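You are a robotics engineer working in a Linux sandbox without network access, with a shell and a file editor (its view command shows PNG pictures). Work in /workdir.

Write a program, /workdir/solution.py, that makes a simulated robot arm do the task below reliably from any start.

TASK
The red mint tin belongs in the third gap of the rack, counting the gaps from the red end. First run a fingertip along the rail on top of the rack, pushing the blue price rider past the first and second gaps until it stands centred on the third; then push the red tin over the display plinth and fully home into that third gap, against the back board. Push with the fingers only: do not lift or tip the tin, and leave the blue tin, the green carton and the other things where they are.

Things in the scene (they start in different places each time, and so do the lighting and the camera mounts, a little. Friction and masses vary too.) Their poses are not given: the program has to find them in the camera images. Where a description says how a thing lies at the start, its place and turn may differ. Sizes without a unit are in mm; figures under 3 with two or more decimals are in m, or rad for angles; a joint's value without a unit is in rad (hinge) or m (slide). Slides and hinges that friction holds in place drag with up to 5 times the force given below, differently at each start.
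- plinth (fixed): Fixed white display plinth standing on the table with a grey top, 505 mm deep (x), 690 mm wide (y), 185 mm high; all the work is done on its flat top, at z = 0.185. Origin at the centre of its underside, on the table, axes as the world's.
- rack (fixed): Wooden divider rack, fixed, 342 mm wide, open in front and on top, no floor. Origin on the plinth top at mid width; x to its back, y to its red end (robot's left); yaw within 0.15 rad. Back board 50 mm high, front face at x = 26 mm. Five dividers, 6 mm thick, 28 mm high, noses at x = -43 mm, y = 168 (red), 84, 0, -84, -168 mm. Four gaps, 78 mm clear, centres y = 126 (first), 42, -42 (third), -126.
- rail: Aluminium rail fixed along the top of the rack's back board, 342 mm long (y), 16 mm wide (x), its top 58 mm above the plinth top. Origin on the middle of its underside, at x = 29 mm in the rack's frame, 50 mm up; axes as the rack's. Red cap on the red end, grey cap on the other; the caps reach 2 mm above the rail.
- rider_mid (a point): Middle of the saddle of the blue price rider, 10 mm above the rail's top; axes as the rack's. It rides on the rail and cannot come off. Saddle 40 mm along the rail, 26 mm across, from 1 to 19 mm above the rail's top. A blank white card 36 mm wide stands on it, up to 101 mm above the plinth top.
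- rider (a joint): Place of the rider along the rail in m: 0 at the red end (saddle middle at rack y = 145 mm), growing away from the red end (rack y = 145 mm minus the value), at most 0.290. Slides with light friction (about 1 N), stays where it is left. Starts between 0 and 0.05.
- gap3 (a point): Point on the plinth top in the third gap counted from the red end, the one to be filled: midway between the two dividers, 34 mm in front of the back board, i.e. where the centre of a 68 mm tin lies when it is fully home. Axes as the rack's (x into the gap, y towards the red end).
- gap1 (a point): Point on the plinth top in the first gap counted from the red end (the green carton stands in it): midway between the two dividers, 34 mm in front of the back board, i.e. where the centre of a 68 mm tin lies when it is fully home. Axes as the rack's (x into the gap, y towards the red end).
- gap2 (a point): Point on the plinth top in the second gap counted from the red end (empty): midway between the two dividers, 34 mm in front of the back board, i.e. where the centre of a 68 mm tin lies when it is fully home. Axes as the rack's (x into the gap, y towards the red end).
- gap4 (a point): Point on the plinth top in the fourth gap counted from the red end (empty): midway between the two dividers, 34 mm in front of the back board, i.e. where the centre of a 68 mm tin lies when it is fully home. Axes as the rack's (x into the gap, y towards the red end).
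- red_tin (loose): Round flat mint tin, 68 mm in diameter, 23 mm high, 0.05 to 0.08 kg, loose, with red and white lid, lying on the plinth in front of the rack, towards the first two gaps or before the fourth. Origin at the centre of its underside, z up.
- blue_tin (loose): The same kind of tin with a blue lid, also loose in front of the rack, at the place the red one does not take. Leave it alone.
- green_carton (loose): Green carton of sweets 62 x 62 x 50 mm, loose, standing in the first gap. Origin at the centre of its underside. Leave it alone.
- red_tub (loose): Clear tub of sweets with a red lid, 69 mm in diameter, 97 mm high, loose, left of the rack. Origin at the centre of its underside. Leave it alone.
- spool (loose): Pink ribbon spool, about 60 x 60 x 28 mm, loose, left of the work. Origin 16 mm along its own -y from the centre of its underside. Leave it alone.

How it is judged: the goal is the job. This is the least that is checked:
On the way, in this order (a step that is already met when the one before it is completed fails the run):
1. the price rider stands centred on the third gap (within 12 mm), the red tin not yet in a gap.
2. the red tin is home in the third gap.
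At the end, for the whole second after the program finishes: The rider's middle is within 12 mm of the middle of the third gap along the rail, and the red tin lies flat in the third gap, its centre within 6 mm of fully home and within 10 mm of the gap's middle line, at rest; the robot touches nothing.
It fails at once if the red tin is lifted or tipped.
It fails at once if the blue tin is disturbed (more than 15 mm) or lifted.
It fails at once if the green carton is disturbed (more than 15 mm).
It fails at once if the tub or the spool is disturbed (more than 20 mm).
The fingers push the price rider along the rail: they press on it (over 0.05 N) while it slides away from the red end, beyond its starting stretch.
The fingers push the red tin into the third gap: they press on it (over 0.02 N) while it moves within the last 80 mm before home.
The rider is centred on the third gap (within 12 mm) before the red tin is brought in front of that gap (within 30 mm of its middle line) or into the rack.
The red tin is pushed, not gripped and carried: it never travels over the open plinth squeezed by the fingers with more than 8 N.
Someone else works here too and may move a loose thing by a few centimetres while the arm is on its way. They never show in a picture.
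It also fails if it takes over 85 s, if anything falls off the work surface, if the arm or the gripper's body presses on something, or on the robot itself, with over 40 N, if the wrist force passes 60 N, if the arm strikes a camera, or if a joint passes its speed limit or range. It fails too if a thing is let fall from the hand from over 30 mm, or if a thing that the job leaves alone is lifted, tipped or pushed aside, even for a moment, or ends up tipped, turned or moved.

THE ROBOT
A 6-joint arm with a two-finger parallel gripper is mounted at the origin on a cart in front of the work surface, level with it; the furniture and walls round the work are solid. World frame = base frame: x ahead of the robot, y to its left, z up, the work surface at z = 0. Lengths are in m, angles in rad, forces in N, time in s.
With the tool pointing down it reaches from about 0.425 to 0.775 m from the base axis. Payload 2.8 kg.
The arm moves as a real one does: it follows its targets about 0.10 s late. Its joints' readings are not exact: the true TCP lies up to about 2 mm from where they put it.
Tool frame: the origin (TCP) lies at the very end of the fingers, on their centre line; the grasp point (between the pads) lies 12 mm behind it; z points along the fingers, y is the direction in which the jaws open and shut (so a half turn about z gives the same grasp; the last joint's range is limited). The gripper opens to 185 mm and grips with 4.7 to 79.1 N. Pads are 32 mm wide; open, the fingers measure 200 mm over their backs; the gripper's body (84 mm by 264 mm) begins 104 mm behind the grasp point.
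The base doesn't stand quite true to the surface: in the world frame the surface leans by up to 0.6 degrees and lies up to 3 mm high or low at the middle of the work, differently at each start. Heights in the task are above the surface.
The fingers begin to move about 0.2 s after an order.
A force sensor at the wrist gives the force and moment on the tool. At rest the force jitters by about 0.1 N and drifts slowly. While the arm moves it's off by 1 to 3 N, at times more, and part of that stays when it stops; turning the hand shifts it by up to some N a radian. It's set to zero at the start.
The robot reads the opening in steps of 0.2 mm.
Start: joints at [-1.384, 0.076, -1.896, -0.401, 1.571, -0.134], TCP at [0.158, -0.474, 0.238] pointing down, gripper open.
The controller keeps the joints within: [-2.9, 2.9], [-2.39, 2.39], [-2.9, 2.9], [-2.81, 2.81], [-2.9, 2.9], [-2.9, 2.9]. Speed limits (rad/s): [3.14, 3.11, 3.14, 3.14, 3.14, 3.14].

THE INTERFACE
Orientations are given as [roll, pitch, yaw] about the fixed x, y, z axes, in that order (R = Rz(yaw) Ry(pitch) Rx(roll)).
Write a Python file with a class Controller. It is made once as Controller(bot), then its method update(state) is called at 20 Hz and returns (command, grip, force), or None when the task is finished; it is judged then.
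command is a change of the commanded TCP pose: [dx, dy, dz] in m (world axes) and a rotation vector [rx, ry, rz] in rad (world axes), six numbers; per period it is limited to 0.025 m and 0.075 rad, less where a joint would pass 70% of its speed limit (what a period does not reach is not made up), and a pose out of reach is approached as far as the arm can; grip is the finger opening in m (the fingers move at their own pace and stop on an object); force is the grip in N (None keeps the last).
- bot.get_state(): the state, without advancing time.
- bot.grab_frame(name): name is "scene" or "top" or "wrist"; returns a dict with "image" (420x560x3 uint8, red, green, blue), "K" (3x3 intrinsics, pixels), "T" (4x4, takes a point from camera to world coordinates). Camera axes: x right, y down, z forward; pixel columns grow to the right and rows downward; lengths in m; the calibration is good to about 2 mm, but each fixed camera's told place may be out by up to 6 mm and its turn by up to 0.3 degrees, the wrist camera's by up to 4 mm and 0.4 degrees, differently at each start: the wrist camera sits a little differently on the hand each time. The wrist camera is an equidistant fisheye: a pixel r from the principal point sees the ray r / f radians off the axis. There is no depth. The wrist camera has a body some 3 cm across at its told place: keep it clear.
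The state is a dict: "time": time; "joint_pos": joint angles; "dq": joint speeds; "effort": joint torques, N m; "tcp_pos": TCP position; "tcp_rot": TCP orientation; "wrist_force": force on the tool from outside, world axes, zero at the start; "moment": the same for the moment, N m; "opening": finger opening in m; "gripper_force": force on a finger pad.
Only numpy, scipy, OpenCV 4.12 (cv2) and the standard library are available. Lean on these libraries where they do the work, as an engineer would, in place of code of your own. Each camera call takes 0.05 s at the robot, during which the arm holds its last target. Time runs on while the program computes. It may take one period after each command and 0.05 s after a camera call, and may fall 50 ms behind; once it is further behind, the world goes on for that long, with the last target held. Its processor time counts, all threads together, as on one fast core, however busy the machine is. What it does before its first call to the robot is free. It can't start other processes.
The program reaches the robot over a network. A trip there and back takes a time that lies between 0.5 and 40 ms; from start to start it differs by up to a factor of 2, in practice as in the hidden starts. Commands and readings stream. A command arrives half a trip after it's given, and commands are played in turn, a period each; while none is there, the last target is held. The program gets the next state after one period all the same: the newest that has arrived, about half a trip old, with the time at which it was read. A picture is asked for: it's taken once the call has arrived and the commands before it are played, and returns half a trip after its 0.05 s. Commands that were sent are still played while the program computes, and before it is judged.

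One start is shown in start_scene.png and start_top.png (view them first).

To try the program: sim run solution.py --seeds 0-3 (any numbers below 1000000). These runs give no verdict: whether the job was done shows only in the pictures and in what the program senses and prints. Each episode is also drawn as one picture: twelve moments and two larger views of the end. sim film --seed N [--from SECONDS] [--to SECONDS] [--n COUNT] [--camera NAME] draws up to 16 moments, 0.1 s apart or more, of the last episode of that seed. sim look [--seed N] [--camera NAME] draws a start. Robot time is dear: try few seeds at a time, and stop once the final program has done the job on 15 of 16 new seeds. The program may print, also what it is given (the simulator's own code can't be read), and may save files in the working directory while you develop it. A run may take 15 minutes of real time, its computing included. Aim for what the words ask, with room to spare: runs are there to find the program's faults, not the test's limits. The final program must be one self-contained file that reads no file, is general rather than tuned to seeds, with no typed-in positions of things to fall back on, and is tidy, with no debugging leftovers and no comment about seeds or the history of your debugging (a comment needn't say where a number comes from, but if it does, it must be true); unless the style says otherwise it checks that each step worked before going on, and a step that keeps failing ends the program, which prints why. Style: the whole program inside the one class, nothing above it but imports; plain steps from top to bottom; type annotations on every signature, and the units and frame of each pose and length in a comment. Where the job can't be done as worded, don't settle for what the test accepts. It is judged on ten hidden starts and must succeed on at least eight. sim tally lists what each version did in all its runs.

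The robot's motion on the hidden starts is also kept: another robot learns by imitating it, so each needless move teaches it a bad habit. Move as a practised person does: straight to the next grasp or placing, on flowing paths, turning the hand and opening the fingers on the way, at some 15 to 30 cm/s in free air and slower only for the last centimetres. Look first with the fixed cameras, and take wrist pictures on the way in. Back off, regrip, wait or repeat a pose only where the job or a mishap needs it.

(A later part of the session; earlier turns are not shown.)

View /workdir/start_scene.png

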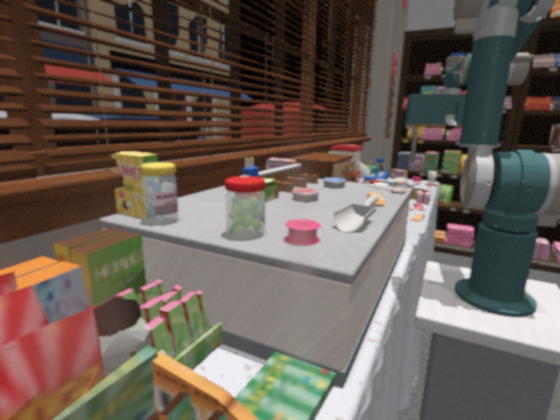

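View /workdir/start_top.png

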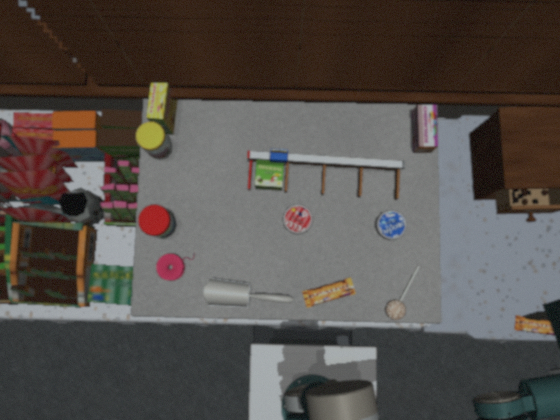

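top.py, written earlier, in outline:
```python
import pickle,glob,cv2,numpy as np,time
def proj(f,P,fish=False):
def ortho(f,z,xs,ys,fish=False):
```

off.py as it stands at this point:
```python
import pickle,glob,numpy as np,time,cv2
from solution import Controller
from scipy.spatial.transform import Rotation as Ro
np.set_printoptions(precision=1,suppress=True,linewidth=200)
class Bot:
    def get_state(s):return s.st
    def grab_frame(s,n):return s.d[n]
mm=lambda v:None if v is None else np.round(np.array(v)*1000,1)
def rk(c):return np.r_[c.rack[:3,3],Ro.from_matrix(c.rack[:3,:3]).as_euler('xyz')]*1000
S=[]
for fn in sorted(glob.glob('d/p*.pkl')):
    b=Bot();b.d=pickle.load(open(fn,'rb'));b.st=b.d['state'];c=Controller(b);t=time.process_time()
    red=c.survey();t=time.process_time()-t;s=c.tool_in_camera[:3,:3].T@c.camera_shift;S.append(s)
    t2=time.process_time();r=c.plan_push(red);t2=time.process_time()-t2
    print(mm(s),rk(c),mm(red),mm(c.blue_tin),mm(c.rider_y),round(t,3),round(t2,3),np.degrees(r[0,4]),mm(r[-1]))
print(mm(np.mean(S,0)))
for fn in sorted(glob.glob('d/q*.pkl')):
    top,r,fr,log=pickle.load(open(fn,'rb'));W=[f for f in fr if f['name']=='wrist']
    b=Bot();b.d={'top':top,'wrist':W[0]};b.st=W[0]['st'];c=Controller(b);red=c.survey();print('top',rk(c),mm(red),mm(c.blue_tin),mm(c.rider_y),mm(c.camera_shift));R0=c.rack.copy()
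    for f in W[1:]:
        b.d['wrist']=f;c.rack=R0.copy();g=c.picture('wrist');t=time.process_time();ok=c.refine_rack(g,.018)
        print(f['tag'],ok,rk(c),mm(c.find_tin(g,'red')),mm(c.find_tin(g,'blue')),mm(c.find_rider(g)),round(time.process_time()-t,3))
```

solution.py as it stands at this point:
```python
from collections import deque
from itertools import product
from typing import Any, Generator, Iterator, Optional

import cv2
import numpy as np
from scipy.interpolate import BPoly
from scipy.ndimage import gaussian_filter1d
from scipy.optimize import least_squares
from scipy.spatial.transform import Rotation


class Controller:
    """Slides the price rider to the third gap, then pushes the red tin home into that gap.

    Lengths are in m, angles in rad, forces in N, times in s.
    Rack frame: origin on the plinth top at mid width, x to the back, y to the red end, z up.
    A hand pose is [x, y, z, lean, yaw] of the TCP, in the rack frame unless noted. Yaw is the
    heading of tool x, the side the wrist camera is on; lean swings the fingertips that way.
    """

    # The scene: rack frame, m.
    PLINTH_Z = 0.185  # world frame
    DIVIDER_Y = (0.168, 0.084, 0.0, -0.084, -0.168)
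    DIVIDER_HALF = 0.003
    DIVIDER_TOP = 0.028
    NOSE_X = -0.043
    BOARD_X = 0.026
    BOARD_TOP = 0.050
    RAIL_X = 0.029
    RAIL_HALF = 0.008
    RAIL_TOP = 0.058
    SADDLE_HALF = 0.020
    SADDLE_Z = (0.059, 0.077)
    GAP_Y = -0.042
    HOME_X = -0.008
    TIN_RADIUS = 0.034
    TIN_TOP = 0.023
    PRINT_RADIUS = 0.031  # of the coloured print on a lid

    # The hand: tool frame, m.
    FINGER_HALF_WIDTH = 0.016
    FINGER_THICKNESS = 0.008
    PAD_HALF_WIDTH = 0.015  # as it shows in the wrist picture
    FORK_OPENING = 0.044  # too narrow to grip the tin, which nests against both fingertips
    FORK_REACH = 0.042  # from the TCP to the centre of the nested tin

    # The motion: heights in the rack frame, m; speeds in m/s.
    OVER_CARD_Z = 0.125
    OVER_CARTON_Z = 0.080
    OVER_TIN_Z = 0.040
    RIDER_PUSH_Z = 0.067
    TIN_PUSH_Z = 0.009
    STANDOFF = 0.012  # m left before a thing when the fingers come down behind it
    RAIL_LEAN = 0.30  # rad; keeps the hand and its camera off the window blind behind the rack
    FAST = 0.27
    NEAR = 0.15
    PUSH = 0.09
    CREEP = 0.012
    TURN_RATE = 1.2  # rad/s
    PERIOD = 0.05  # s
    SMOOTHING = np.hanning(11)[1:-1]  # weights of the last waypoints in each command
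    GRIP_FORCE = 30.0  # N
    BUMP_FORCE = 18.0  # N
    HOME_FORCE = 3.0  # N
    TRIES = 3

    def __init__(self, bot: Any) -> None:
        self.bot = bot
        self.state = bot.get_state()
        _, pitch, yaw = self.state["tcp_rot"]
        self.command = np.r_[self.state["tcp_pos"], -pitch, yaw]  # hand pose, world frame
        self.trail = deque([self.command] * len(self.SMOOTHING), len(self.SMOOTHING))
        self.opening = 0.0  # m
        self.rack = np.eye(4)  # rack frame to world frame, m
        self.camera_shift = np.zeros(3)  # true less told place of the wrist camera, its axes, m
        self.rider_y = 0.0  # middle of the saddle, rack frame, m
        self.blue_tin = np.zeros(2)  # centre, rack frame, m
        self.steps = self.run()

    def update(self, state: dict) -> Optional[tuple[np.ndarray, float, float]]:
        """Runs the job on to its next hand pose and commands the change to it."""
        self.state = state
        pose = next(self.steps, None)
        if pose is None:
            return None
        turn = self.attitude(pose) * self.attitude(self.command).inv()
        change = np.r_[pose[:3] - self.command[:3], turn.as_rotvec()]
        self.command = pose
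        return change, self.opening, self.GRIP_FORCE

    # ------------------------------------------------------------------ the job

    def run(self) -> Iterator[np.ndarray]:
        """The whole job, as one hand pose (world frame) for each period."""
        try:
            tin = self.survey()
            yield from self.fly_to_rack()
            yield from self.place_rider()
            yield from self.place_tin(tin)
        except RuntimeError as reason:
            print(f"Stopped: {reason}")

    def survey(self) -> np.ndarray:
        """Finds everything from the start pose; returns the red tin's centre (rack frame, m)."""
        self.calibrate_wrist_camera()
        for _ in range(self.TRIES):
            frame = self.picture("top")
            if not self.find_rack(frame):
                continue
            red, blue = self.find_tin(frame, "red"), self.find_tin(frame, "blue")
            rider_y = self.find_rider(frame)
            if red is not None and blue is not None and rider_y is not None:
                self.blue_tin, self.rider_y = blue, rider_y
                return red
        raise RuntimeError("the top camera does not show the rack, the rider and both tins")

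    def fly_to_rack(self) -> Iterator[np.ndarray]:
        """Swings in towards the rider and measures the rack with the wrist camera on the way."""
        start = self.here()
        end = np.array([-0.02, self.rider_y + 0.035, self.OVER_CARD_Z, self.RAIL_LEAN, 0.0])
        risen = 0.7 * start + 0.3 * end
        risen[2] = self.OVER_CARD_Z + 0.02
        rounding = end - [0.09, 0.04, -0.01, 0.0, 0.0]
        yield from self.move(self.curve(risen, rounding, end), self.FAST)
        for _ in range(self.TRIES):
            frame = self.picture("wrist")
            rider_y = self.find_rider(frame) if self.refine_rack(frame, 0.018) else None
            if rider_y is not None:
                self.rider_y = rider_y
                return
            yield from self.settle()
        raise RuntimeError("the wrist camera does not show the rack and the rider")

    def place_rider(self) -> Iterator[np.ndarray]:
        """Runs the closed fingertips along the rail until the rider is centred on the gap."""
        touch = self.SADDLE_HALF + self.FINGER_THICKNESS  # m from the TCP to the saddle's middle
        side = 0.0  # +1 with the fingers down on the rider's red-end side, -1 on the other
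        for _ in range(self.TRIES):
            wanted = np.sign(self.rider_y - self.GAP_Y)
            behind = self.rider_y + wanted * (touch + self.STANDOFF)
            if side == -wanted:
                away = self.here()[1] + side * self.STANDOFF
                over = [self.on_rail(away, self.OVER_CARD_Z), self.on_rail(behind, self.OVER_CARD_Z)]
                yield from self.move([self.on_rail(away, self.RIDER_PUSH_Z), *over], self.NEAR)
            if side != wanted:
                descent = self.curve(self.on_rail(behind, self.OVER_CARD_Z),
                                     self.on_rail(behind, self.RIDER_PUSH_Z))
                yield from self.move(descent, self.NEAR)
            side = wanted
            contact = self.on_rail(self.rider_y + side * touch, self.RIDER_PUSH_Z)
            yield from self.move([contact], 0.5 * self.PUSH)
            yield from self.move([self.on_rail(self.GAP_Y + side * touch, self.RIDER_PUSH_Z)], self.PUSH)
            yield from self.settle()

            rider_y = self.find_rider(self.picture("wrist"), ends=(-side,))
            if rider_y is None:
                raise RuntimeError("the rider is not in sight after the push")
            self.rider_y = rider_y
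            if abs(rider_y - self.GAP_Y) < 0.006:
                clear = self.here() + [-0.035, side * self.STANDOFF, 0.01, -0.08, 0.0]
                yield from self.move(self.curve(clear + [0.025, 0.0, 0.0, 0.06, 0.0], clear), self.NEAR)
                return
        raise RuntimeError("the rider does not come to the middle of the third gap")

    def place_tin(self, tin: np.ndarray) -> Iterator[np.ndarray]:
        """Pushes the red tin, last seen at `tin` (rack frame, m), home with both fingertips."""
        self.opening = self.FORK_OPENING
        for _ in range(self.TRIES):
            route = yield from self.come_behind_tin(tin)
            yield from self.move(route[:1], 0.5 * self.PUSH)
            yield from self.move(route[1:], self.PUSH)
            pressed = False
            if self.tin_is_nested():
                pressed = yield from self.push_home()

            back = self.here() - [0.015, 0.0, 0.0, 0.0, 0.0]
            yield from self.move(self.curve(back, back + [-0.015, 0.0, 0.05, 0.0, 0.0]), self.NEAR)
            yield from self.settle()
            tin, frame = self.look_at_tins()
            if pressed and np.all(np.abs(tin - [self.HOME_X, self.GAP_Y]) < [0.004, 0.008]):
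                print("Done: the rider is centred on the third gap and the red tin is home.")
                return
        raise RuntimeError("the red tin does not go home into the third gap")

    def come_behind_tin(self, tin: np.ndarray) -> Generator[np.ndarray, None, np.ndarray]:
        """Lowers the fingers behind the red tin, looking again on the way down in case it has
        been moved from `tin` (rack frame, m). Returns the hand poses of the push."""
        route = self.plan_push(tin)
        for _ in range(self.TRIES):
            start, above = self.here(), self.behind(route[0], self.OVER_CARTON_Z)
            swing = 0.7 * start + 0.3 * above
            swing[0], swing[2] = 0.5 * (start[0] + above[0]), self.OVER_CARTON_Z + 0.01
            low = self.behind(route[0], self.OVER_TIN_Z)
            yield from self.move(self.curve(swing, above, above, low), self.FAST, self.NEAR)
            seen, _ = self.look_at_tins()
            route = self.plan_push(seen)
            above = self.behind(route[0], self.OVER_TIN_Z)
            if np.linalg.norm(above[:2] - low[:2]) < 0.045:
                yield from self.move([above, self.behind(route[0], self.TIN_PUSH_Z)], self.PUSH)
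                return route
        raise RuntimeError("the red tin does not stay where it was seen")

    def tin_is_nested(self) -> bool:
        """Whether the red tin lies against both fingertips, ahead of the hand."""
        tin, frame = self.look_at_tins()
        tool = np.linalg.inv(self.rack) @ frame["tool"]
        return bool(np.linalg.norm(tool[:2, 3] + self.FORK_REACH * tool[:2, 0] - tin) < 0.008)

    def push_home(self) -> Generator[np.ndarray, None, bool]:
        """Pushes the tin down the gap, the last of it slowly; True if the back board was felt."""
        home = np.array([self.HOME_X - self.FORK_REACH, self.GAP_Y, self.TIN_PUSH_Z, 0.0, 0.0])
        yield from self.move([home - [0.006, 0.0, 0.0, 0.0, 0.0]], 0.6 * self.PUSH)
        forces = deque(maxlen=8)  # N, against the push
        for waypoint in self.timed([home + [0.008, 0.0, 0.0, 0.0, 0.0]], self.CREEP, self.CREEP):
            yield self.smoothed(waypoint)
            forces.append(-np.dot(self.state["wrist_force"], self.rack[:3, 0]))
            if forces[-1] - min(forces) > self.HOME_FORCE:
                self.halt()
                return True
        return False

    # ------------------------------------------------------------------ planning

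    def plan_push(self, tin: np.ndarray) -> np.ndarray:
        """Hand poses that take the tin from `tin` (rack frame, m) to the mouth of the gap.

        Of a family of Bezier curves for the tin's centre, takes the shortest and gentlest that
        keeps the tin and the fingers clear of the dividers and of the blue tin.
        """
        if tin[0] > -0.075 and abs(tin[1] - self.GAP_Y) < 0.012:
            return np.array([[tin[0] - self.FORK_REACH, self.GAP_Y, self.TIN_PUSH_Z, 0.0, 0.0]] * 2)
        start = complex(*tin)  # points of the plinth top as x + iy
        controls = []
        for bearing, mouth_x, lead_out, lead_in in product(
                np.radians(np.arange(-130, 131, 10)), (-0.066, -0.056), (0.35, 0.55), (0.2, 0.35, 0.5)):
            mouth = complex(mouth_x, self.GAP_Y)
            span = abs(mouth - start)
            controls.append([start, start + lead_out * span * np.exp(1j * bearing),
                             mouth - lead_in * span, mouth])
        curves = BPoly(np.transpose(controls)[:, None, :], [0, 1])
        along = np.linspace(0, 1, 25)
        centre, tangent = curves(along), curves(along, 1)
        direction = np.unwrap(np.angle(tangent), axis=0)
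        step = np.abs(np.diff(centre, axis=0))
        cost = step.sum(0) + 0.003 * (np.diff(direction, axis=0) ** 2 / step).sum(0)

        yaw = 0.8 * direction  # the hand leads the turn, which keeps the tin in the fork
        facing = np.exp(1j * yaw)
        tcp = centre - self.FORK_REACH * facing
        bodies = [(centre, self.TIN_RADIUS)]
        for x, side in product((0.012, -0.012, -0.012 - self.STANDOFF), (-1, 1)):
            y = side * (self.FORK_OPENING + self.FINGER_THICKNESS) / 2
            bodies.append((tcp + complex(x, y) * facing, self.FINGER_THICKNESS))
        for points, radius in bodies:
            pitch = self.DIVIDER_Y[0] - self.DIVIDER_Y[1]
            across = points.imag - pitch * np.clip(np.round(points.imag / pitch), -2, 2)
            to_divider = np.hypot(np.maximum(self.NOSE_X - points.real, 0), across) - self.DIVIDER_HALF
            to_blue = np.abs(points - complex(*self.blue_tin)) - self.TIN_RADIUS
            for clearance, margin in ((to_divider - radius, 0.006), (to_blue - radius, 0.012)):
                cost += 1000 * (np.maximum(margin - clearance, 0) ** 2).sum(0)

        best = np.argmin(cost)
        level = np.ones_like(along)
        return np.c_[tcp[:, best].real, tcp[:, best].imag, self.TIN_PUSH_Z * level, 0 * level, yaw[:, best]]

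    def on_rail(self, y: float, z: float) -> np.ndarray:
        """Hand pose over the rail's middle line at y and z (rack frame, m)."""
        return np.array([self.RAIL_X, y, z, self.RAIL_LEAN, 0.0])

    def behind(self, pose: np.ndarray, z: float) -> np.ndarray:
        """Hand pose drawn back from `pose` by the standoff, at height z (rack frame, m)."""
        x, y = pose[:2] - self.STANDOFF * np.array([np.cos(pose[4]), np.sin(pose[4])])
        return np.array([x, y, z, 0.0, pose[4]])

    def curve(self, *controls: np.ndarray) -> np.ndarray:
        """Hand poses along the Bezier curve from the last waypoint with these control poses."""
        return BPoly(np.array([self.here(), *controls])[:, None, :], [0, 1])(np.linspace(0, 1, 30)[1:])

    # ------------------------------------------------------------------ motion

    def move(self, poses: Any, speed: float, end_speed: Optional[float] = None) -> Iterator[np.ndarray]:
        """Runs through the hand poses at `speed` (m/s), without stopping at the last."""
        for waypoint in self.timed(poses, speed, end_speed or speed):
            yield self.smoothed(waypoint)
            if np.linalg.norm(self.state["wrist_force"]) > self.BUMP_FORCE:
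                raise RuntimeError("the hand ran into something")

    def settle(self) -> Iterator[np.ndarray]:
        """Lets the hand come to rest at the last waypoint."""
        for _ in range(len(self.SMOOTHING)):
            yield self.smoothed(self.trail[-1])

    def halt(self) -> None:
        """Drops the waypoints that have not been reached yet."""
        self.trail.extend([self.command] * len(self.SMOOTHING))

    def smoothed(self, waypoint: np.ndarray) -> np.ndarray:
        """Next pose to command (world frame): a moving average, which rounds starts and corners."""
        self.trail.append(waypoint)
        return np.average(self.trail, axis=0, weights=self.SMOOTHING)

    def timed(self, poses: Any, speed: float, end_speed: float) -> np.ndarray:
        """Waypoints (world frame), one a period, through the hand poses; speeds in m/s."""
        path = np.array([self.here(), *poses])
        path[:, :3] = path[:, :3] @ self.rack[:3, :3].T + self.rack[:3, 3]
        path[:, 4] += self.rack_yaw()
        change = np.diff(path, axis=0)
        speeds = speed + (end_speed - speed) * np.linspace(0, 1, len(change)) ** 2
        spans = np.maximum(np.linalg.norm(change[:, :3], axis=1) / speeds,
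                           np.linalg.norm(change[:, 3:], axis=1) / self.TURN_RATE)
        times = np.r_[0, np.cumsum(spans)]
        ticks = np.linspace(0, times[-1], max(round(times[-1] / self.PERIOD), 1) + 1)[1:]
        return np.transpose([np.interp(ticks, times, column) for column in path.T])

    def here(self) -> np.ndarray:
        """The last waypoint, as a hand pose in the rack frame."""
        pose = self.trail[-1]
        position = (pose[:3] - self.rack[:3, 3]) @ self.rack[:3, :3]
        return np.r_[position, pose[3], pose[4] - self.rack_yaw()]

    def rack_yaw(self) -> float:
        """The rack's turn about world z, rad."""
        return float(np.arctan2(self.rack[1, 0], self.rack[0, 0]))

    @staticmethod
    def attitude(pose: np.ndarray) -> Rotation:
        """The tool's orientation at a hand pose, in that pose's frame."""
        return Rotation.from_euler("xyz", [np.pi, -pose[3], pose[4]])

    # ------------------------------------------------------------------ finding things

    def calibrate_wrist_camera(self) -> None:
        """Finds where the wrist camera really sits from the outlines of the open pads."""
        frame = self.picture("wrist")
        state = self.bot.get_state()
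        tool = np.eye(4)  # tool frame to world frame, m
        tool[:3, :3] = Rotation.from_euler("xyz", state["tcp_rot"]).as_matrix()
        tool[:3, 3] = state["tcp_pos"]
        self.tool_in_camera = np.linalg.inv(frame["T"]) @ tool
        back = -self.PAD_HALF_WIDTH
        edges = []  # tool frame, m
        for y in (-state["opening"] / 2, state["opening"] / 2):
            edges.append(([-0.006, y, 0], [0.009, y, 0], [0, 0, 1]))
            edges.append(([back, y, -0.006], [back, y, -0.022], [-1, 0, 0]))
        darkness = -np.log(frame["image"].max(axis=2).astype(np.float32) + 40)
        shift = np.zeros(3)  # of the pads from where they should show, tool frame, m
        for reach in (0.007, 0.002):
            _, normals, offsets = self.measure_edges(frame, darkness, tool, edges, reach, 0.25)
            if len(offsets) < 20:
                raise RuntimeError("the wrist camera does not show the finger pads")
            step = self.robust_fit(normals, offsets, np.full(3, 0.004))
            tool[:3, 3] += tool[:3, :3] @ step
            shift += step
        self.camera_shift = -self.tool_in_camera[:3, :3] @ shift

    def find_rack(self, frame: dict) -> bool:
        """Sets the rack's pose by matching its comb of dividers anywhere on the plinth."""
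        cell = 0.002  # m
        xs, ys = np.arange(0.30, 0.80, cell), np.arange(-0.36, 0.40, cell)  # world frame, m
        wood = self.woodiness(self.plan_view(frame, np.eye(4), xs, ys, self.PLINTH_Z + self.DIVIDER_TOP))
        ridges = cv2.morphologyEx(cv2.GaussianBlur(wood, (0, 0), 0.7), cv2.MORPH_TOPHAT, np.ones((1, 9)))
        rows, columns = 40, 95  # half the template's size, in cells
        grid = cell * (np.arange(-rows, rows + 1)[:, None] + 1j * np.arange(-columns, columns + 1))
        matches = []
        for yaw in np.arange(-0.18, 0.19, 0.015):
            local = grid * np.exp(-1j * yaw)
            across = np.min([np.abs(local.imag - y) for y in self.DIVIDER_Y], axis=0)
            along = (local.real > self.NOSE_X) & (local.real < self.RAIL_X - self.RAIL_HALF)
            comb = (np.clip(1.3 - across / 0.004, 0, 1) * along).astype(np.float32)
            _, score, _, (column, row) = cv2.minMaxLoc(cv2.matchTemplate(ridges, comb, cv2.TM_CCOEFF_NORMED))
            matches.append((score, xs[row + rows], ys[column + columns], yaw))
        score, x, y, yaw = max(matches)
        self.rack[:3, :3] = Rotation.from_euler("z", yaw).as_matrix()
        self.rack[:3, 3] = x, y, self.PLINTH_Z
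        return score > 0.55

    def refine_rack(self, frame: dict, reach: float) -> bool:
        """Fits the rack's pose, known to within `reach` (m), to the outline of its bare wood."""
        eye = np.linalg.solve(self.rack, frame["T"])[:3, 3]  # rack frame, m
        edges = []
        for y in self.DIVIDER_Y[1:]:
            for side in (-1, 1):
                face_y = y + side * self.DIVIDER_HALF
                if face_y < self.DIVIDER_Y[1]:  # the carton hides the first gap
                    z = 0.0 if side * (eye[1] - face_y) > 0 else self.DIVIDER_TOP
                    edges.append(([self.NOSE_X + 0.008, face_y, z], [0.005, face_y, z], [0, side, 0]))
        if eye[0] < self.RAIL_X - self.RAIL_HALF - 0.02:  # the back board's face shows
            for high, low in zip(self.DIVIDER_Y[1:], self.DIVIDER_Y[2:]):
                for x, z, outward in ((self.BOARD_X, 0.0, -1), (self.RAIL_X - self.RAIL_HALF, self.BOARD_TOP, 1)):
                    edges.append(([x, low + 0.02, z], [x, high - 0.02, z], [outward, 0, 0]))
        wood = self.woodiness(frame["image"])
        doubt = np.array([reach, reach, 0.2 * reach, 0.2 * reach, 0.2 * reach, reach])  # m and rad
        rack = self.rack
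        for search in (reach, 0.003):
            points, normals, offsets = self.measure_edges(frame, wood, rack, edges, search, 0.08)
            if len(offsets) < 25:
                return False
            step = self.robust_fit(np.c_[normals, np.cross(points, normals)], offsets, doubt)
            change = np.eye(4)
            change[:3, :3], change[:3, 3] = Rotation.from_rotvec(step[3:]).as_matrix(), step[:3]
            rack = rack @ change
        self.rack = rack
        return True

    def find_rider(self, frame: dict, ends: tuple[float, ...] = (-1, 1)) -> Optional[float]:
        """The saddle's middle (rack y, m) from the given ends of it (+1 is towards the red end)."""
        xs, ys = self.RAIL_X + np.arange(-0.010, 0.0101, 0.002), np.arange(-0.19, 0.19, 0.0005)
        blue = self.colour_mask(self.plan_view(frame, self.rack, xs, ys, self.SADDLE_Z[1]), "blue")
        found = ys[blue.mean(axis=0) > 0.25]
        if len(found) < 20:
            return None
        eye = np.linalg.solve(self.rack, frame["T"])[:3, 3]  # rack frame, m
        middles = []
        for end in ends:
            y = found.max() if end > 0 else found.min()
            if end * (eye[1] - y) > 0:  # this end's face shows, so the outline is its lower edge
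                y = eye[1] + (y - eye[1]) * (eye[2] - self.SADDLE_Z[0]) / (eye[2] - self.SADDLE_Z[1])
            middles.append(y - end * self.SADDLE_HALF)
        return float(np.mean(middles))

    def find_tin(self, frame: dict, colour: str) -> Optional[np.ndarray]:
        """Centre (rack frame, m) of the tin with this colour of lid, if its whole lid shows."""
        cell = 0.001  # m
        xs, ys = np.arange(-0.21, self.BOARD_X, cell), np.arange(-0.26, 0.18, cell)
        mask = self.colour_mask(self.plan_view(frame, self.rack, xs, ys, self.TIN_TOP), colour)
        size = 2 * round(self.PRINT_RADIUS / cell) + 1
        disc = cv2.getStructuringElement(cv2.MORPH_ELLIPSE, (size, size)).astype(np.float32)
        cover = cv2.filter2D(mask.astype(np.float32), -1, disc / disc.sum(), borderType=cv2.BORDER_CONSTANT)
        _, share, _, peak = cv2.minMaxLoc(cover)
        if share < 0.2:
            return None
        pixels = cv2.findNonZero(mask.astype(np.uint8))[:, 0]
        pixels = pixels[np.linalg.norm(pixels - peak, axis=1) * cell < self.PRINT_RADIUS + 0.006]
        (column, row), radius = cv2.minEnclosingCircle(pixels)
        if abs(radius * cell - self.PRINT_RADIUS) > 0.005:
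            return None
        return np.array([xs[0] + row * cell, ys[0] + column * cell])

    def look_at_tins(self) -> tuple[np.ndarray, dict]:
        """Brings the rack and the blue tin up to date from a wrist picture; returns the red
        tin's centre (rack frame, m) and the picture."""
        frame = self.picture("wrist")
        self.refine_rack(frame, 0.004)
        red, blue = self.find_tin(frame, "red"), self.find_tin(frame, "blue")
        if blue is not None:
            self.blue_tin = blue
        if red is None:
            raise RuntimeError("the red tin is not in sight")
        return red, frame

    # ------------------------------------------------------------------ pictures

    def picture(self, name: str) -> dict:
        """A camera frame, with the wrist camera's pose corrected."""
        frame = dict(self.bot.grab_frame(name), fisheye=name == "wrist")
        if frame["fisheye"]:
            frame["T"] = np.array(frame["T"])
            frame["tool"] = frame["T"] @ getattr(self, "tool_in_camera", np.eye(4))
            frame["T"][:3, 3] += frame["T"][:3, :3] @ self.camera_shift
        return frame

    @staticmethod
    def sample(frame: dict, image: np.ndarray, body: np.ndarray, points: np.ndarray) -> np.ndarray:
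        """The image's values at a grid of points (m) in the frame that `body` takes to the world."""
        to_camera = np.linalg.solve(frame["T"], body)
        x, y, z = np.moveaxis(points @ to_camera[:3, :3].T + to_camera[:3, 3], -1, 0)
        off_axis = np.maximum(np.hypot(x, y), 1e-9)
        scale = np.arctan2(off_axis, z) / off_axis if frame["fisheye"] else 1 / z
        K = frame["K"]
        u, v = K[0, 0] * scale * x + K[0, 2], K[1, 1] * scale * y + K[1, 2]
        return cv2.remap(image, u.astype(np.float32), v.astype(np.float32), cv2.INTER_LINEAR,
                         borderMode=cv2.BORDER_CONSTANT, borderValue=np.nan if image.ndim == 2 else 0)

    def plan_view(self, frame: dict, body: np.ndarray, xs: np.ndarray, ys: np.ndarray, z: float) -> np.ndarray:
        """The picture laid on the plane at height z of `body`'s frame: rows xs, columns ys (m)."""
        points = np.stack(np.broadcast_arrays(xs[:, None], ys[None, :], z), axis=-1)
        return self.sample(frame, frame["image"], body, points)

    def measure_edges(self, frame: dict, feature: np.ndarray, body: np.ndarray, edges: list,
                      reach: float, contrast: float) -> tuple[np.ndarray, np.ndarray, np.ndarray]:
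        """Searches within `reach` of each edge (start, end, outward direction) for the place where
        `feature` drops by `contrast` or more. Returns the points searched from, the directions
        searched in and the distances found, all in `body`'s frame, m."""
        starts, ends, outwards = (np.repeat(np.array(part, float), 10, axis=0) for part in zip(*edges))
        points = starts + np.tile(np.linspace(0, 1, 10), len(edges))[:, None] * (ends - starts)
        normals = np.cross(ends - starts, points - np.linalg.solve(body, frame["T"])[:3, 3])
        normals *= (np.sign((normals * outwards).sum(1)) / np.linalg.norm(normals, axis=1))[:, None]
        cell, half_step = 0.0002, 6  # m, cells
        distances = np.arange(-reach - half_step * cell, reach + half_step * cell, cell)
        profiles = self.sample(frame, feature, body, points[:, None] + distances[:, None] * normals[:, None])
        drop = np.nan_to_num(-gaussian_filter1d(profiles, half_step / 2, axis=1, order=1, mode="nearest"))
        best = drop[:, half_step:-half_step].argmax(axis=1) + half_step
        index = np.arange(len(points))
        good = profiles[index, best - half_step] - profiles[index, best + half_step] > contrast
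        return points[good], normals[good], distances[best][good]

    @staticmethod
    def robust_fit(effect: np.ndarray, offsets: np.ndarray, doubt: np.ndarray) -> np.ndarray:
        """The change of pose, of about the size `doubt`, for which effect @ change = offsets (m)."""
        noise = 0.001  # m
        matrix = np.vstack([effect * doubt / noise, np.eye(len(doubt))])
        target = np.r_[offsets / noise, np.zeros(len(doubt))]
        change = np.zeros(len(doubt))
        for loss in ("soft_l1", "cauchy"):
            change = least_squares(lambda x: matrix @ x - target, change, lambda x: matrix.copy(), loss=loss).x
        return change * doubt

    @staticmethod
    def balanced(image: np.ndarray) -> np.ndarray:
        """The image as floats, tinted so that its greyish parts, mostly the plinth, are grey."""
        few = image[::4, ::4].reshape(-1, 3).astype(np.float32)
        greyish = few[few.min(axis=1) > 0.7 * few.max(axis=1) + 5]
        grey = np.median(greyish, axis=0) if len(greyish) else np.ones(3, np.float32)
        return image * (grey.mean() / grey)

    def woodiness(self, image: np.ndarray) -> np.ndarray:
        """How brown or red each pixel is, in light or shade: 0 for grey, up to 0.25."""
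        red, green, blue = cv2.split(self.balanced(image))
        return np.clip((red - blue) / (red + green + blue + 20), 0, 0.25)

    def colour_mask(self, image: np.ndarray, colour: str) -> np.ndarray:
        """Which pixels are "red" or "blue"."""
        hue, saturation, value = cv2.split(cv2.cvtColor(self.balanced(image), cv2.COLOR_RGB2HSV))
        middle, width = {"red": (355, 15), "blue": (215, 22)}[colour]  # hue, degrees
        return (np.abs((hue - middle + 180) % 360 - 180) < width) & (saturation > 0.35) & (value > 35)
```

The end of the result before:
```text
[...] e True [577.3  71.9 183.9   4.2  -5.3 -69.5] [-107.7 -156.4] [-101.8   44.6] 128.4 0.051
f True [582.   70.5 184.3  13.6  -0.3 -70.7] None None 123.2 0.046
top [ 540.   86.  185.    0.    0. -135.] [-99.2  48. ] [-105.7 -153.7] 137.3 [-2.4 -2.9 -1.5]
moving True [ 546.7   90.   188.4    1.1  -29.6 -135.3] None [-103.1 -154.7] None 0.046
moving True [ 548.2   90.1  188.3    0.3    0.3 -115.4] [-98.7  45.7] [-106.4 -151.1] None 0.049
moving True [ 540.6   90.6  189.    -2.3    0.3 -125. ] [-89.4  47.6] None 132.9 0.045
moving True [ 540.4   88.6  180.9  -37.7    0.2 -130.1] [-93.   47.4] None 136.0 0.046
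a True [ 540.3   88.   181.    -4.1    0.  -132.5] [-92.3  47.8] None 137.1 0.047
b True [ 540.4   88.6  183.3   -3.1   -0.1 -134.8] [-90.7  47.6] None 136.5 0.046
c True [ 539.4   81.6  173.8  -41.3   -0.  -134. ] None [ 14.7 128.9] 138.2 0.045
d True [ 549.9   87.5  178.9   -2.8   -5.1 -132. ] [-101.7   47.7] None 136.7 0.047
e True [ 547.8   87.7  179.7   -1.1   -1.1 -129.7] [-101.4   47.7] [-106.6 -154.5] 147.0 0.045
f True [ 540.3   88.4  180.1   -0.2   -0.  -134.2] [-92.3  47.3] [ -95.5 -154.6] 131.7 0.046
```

```bash
cd /workdir; python3 - <<'E'
s=open('solution.py').read()
s=s.replace("""                    edges.append(([self.NOSE_X + 0.008, face_y, z], [0.005, face_y, z], [0, side, 0]))
""","""                    edges.append(([self.NOSE_X + 0.008, face_y, z], [0.005, face_y, z], [0, side, 0]))
            z = 0.0 if eye[0] < self.NOSE_X else self.DIVIDER_TOP
            edges.append(([self.NOSE_X, y - 0.001, z], [self.NOSE_X, y + 0.001, z], [-1, 0, 0]))
""")
a=s.index("        matrix = np.vstack([effect");b=s.index("    @staticmethod\n    def balanced")
s=s[:a]+"""        change = np.zeros(len(doubt))
        for outlier in np.geomspace(0.01, noise, 8):  # m
            weighted = effect.T / (1 + ((effect @ change - offsets) / outlier) ** 2)
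            change = np.linalg.solve(weighted @ effect + np.diag((noise / doubt) ** 2), weighted @ offsets)
        return change

"""+s[b:]
s=s.replace("from scipy.optimize import least_squares\n","")
open('solution.py','w').write(s)
E
cat > ov.py <<'E'
import numpy as np,cv2
from top import proj
def overlay(c,g,red=None,rider=None,Z=2):
    im=cv2.resize(g['image'][:320,:,::-1],None,fx=Z,fy=Z,interpolation=cv2.INTER_CUBIC)
    def L(P,col):
        P=np.array(P,float)
        if len(P)==2:P=np.linspace(P[0],P[1],25)
        for u in proj(g,P@c.rack[:3,:3].T+c.rack[:3,3],1):
            cv2.circle(im,(int((u[0]+.5)*Z),int((u[1]+.5)*Z)),1,col,-1)
    for y in c.DIVIDER_Y:
        for s in(-.003,.003):L([[-.043,y+s,.028],[.026,y+s,.028]],(255,255,0))
        L([[-.043,y-.003,0],[-.043,y+.003,0]],(255,0,255))
    L([[.026,-.171,0],[.026,.171,0]],(255,0,255))
    for x in(.021,.037):L([[x,-.171,.058],[x,.171,.058]],(0,0,255))
    a=np.linspace(0,6.28,40)
    if red is not None:L(np.c_[red[0]+.034*np.cos(a),red[1]+.034*np.sin(a),a*0+.023],(0,255,0))
    if rider is not None:
        for s in(-.02,.02):L([[.016,rider+s,.077],[.042,rider+s,.077]],(0,255,255))
    return im
E
sed -i 's/^        print(f\[.tag.\],ok.*/&\n        if f["tag"] in "def" or f is W[2]: ims.append(overlay(c,g,c.find_tin(g,"red"),c.find_rider(g)))/; s/^S=\[\]/S=[];ims=[]\nfrom ov import overlay/' off.py; echo "cv2.imwrite('m.png',np.vstack([np.hstack([ims[i],ims[i+4]]) for i in range(4)]))" >> off.py; OMP_NUM_THREADS=1 python3 off.py | tail -23
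```

View /workdir/m.png

```text
[ 1.  -0.7  0.3]
top [582.  70. 185.   0.   0. -90.] [-107. -158.] [-102.8   44.3] 130.0 [ 0.1 -0.7  1.3]
moving True [577.2  72.2 182.7   6.2  -6.  -69.4] [-108.7 -156.6] None None 0.041
moving True [578.4  71.4 183.1   5.    0.8 -70.2] [-108.2 -156.7] [-102.5   44.9] None 0.037
moving True [580.3  70.9 185.5  -1.9  -0.  -68.6] None [-102.5   44.5] 128.2 0.038
moving True [580.8  70.  183.8  -3.    0.  -66.2] None [-103.   45.] 129.2 0.043
a True [580.8  69.9 183.8  -3.2   0.1 -66.6] None [-102.5   45.2] 129.0 0.043
b True [582.7  70.7 189.1  -0.5   0.1 -71.8] None [-101.4   45.2] 128.0 0.038
c True [579.6  68.2 183.2  -7.7  -0.2 -62.2] None [ 14.  116.5] 129.1 0.036
d True [580.9  71.1 183.2  -2.7  -3.3 -74.1] None [-102.9   44.6] 129.6 0.037
e True [577.7  71.9 183.1   4.5  -3.5 -69.6] [-108.4 -156.8] [-102.5   44.9] 129.2 0.038
f True [578.3  70.9 184.3   5.6  -0.1 -70.5] None None 123.5 0.035
top [ 540.   86.  185.    0.    0. -135.] [-99.2  48. ] [-105.7 -153.7] 137.3 [-2.4 -2.9 -1.5]
moving True [ 548.3   91.5  181.8    3.5   -7.7 -135.7] None [-105.9 -155. ] None 0.038
moving True [ 550.8   89.3  188.    -0.6   -0.2 -147.7] [-103.2   42.4] [-104.3 -153.8] None 0.04
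moving True [ 552.    89.2  187.4   -2.7    0.2 -128.8] [-101.9   47.1] None 133.9 0.039
moving True [ 550.5   88.4  185.2   -3.9    0.3 -136. ] [-100.9   47.4] None 135.7 0.041
a True [ 549.5   86.8  181.3   -3.2   -0.  -134. ] [-101.6   47.5] None 137.1 0.042
b True [ 550.8   87.2  183.8   -2.6   -0.2 -135.6] [-100.9   47.6] None 136.5 0.041
c True [ 550.6   86.6  183.8  -10.5   -0.3 -132.5] None [ 14. 126.] 136.9 0.039
d True [ 550.1   87.5  178.6   -1.6   -3.  -130.4] [-101.8   47.8] None 136.7 0.041
e True [ 547.7   87.7  179.9   -1.2    0.5 -131.2] [-101.4   47.6] [-106.4 -154.3] 147.3 0.045
f True [ 548.2   87.2  180.3   -1.    -0.  -135.8] [-100.3   47.2] [-103.8 -154.5] 131.7 0.036
```

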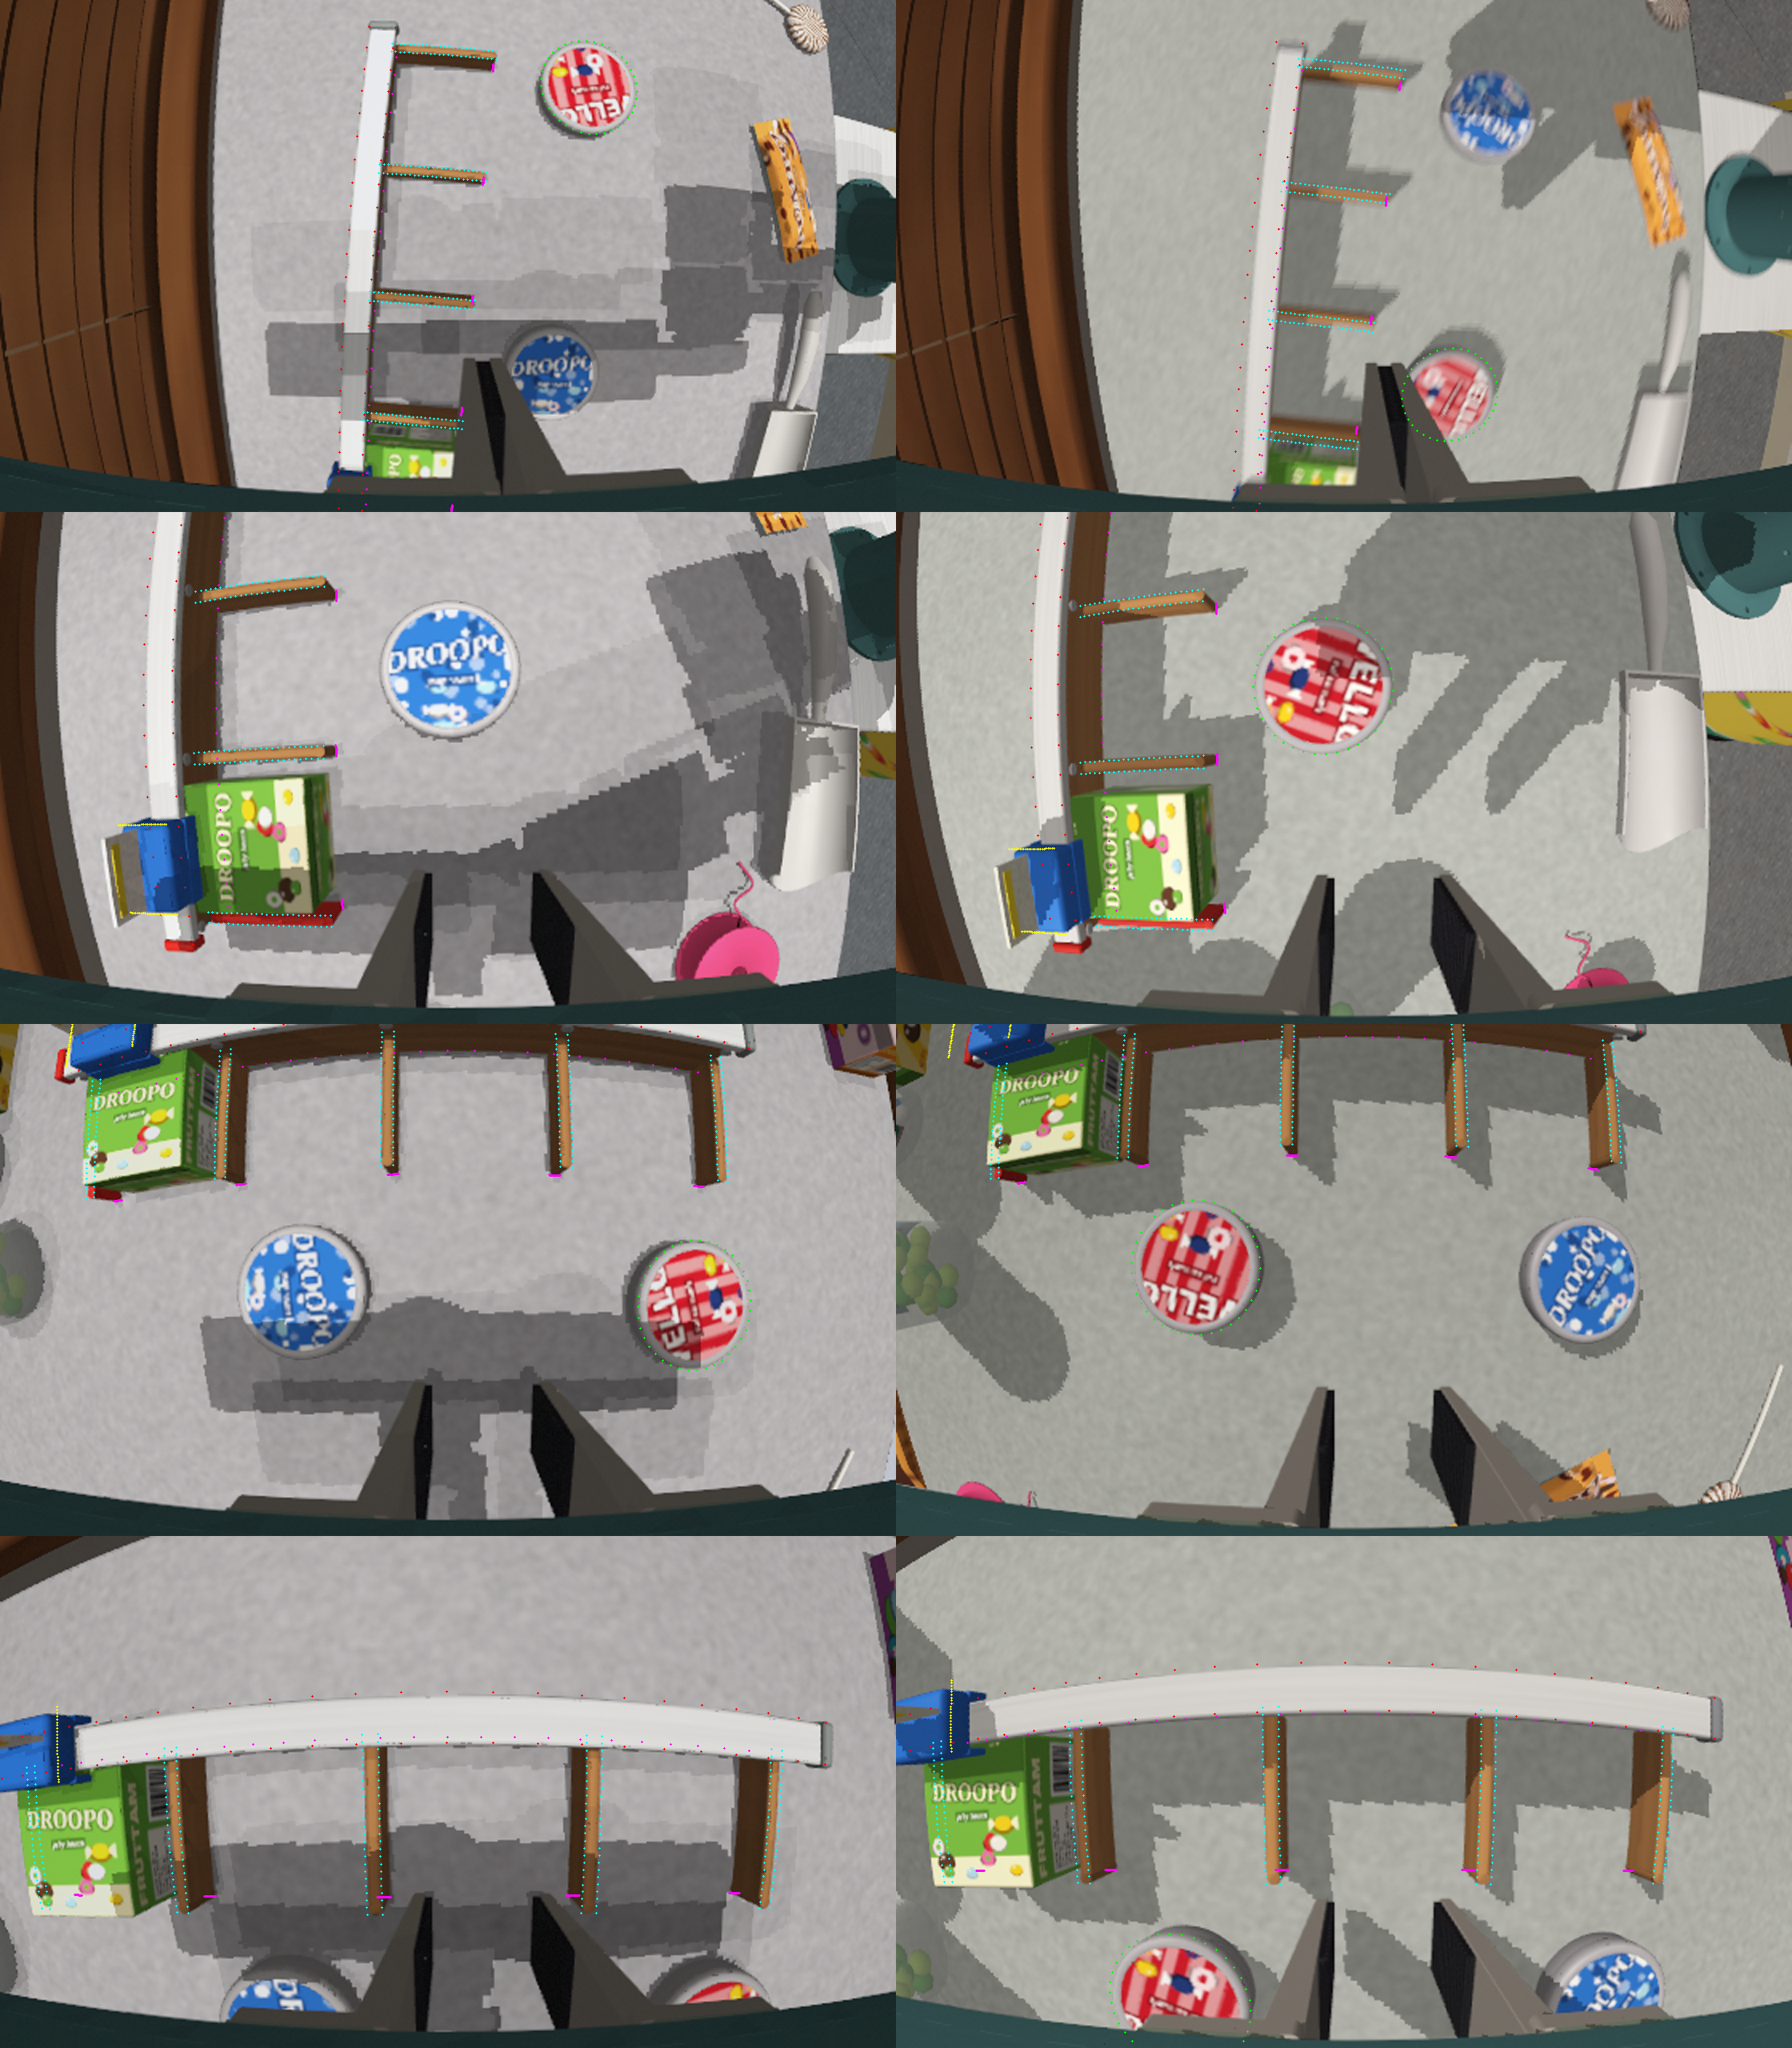

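```bash
cd /workdir; python3 - <<'E'
s=open('solution.py').read()
s=s.replace("self.curve(risen, rounding, end), self.FAST)","self.curve(risen, rounding, end), self.FAST, self.NEAR)")
open('solution.py','w').write(s)
E
cat > wrap.txt <<'E'

import pickle, time as _t
Base=Controller
class Controller(Base):
    def __init__(s,bot):
        s.L=[];s.F=[];super().__init__(bot)
    def picture(s,n):
        f=super().picture(n);f['t']=s.state['time'];s.F.append(f);f['rack']=s.rack.copy();return f
    def refine_rack(s,f,r):
        ok=super().refine_rack(f,r);f['rack']=s.rack.copy()
        print(' t%.1f rack'%f['t'],ok,np.round(np.r_[s.rack[:3,3],Rotation.from_matrix(s.rack[:3,:3]).as_euler('xyz')]*1000,1));return ok
    def find_rack(s,f):
        ok=super().find_rack(f);f['rack']=s.rack.copy();print(' top',np.round(s.rack[:3,3]*1000),round(s.rack_yaw(),3),'cam',np.round(s.camera_shift*1000,1));return ok
    def find_tin(s,f,c):
        r=super().find_tin(f,c);f[c]=r
        if r is not None:
            e=''
            if 'tool' in f and c=='red': e=np.round((np.linalg.solve(f['tool'],s.rack)@np.r_[r,.01,1])[:2]*1000,1)
            print('     ',c,np.round(r*1000,1),e)
        return r
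    def find_rider(s,f,**k):
        r=super().find_rider(f,**k);f['rider']=r;print('      rider',r and round(r*1000,1));return r
    def update(s,st):
        o=super().update(st);s.L.append((st,s.command.copy()))
        if o is None: pickle.dump((s.L,s.F,s.rack),open('/workdir/d/r%d.pkl'%int(s.F[1]['T'][0,3]*1e6),'wb'));print(' id',int(s.F[1]['T'][0,3]*1e6))
        return o
E
cat > dev.sh <<'E'
cd /workdir; rm -f d/r*.pkl; cat solution.py ${2:-wrap.txt} > dev.py; sim run dev.py --seeds $1
E
sh dev.sh 0-1
```

```text
seed 0: ran (14.24 s)
  peaks (forces smoothed over 0.04 s; joint_speed as a share of its limit): {'wrist_N': 22.51, 'joint_speed': 0.46}
  printed:
     top [616.  66. 185.] -0.135 cam [-1.6 -2.6  0.9]
          red [-98.8  69.9] 
          blue [-101.4 -141.5] 
          rider 102.9
     t3.7 rack True [ 614.4   65.4  182.    -7.3   -2.7 -135.1]
          rider 104.3
          rider -42.5
     t8.3 rack True [ 614.2   66.8  185.    -7.5   -2.8 -135.4]
          red [-102.2   69. ] [24.2 20. ]
     t10.9 rack True [ 612.6   67.7  184.6   -6.6   -2.7 -136.9]
          red [-78.  -38.5] [38.7  0.7]
          blue [-100.5 -142. ] 
    Stopped: the hand ran into something
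     id 297313
seed 1: ran (14.83 s)
  peaks (forces smoothed over 0.04 s; joint_speed as a share of its limit): {'wrist_N': 14.45, 'joint_speed': 0.52}
  printed:
     top [562.  30. 185.] 0.135 cam [ 2.  -2.   0.5]
          red [-113.9 -145.2] 
          blue [-106.8   77. ] 
          rider 128.3
     t3.4 rack True [568.5  22.4 180.7  -7.6   4.6 144.4]
          rider 129.2
          rider -42.0
     t8.2 rack True [565.1  23.6 180.6  -7.3   4.6 144. ]
          red [-114.8 -144.5] [ 17.6 -14.7]
     t10.6 rack True [566.   23.9 181.1  -6.9   4.7 144.6]
          red [-77.8 -47. ] [39.2 -0.4]
          blue [-109.3   78.1] 
     t13.5 rack True [566.1  23.4 181.   -6.5   4.9 146.3]
          red [ -7.5 -41. ] [66.7  0.5]
          blue [-109.5   78.5] 
    Done: the rider is centred on the third gap and the red tin is home.
     id 308918
seed 0 drawn, picture: /workdir/pics/film_16_0.png
seed 1 drawn, picture: /workdir/pics/film_16_1.png
2 run
```

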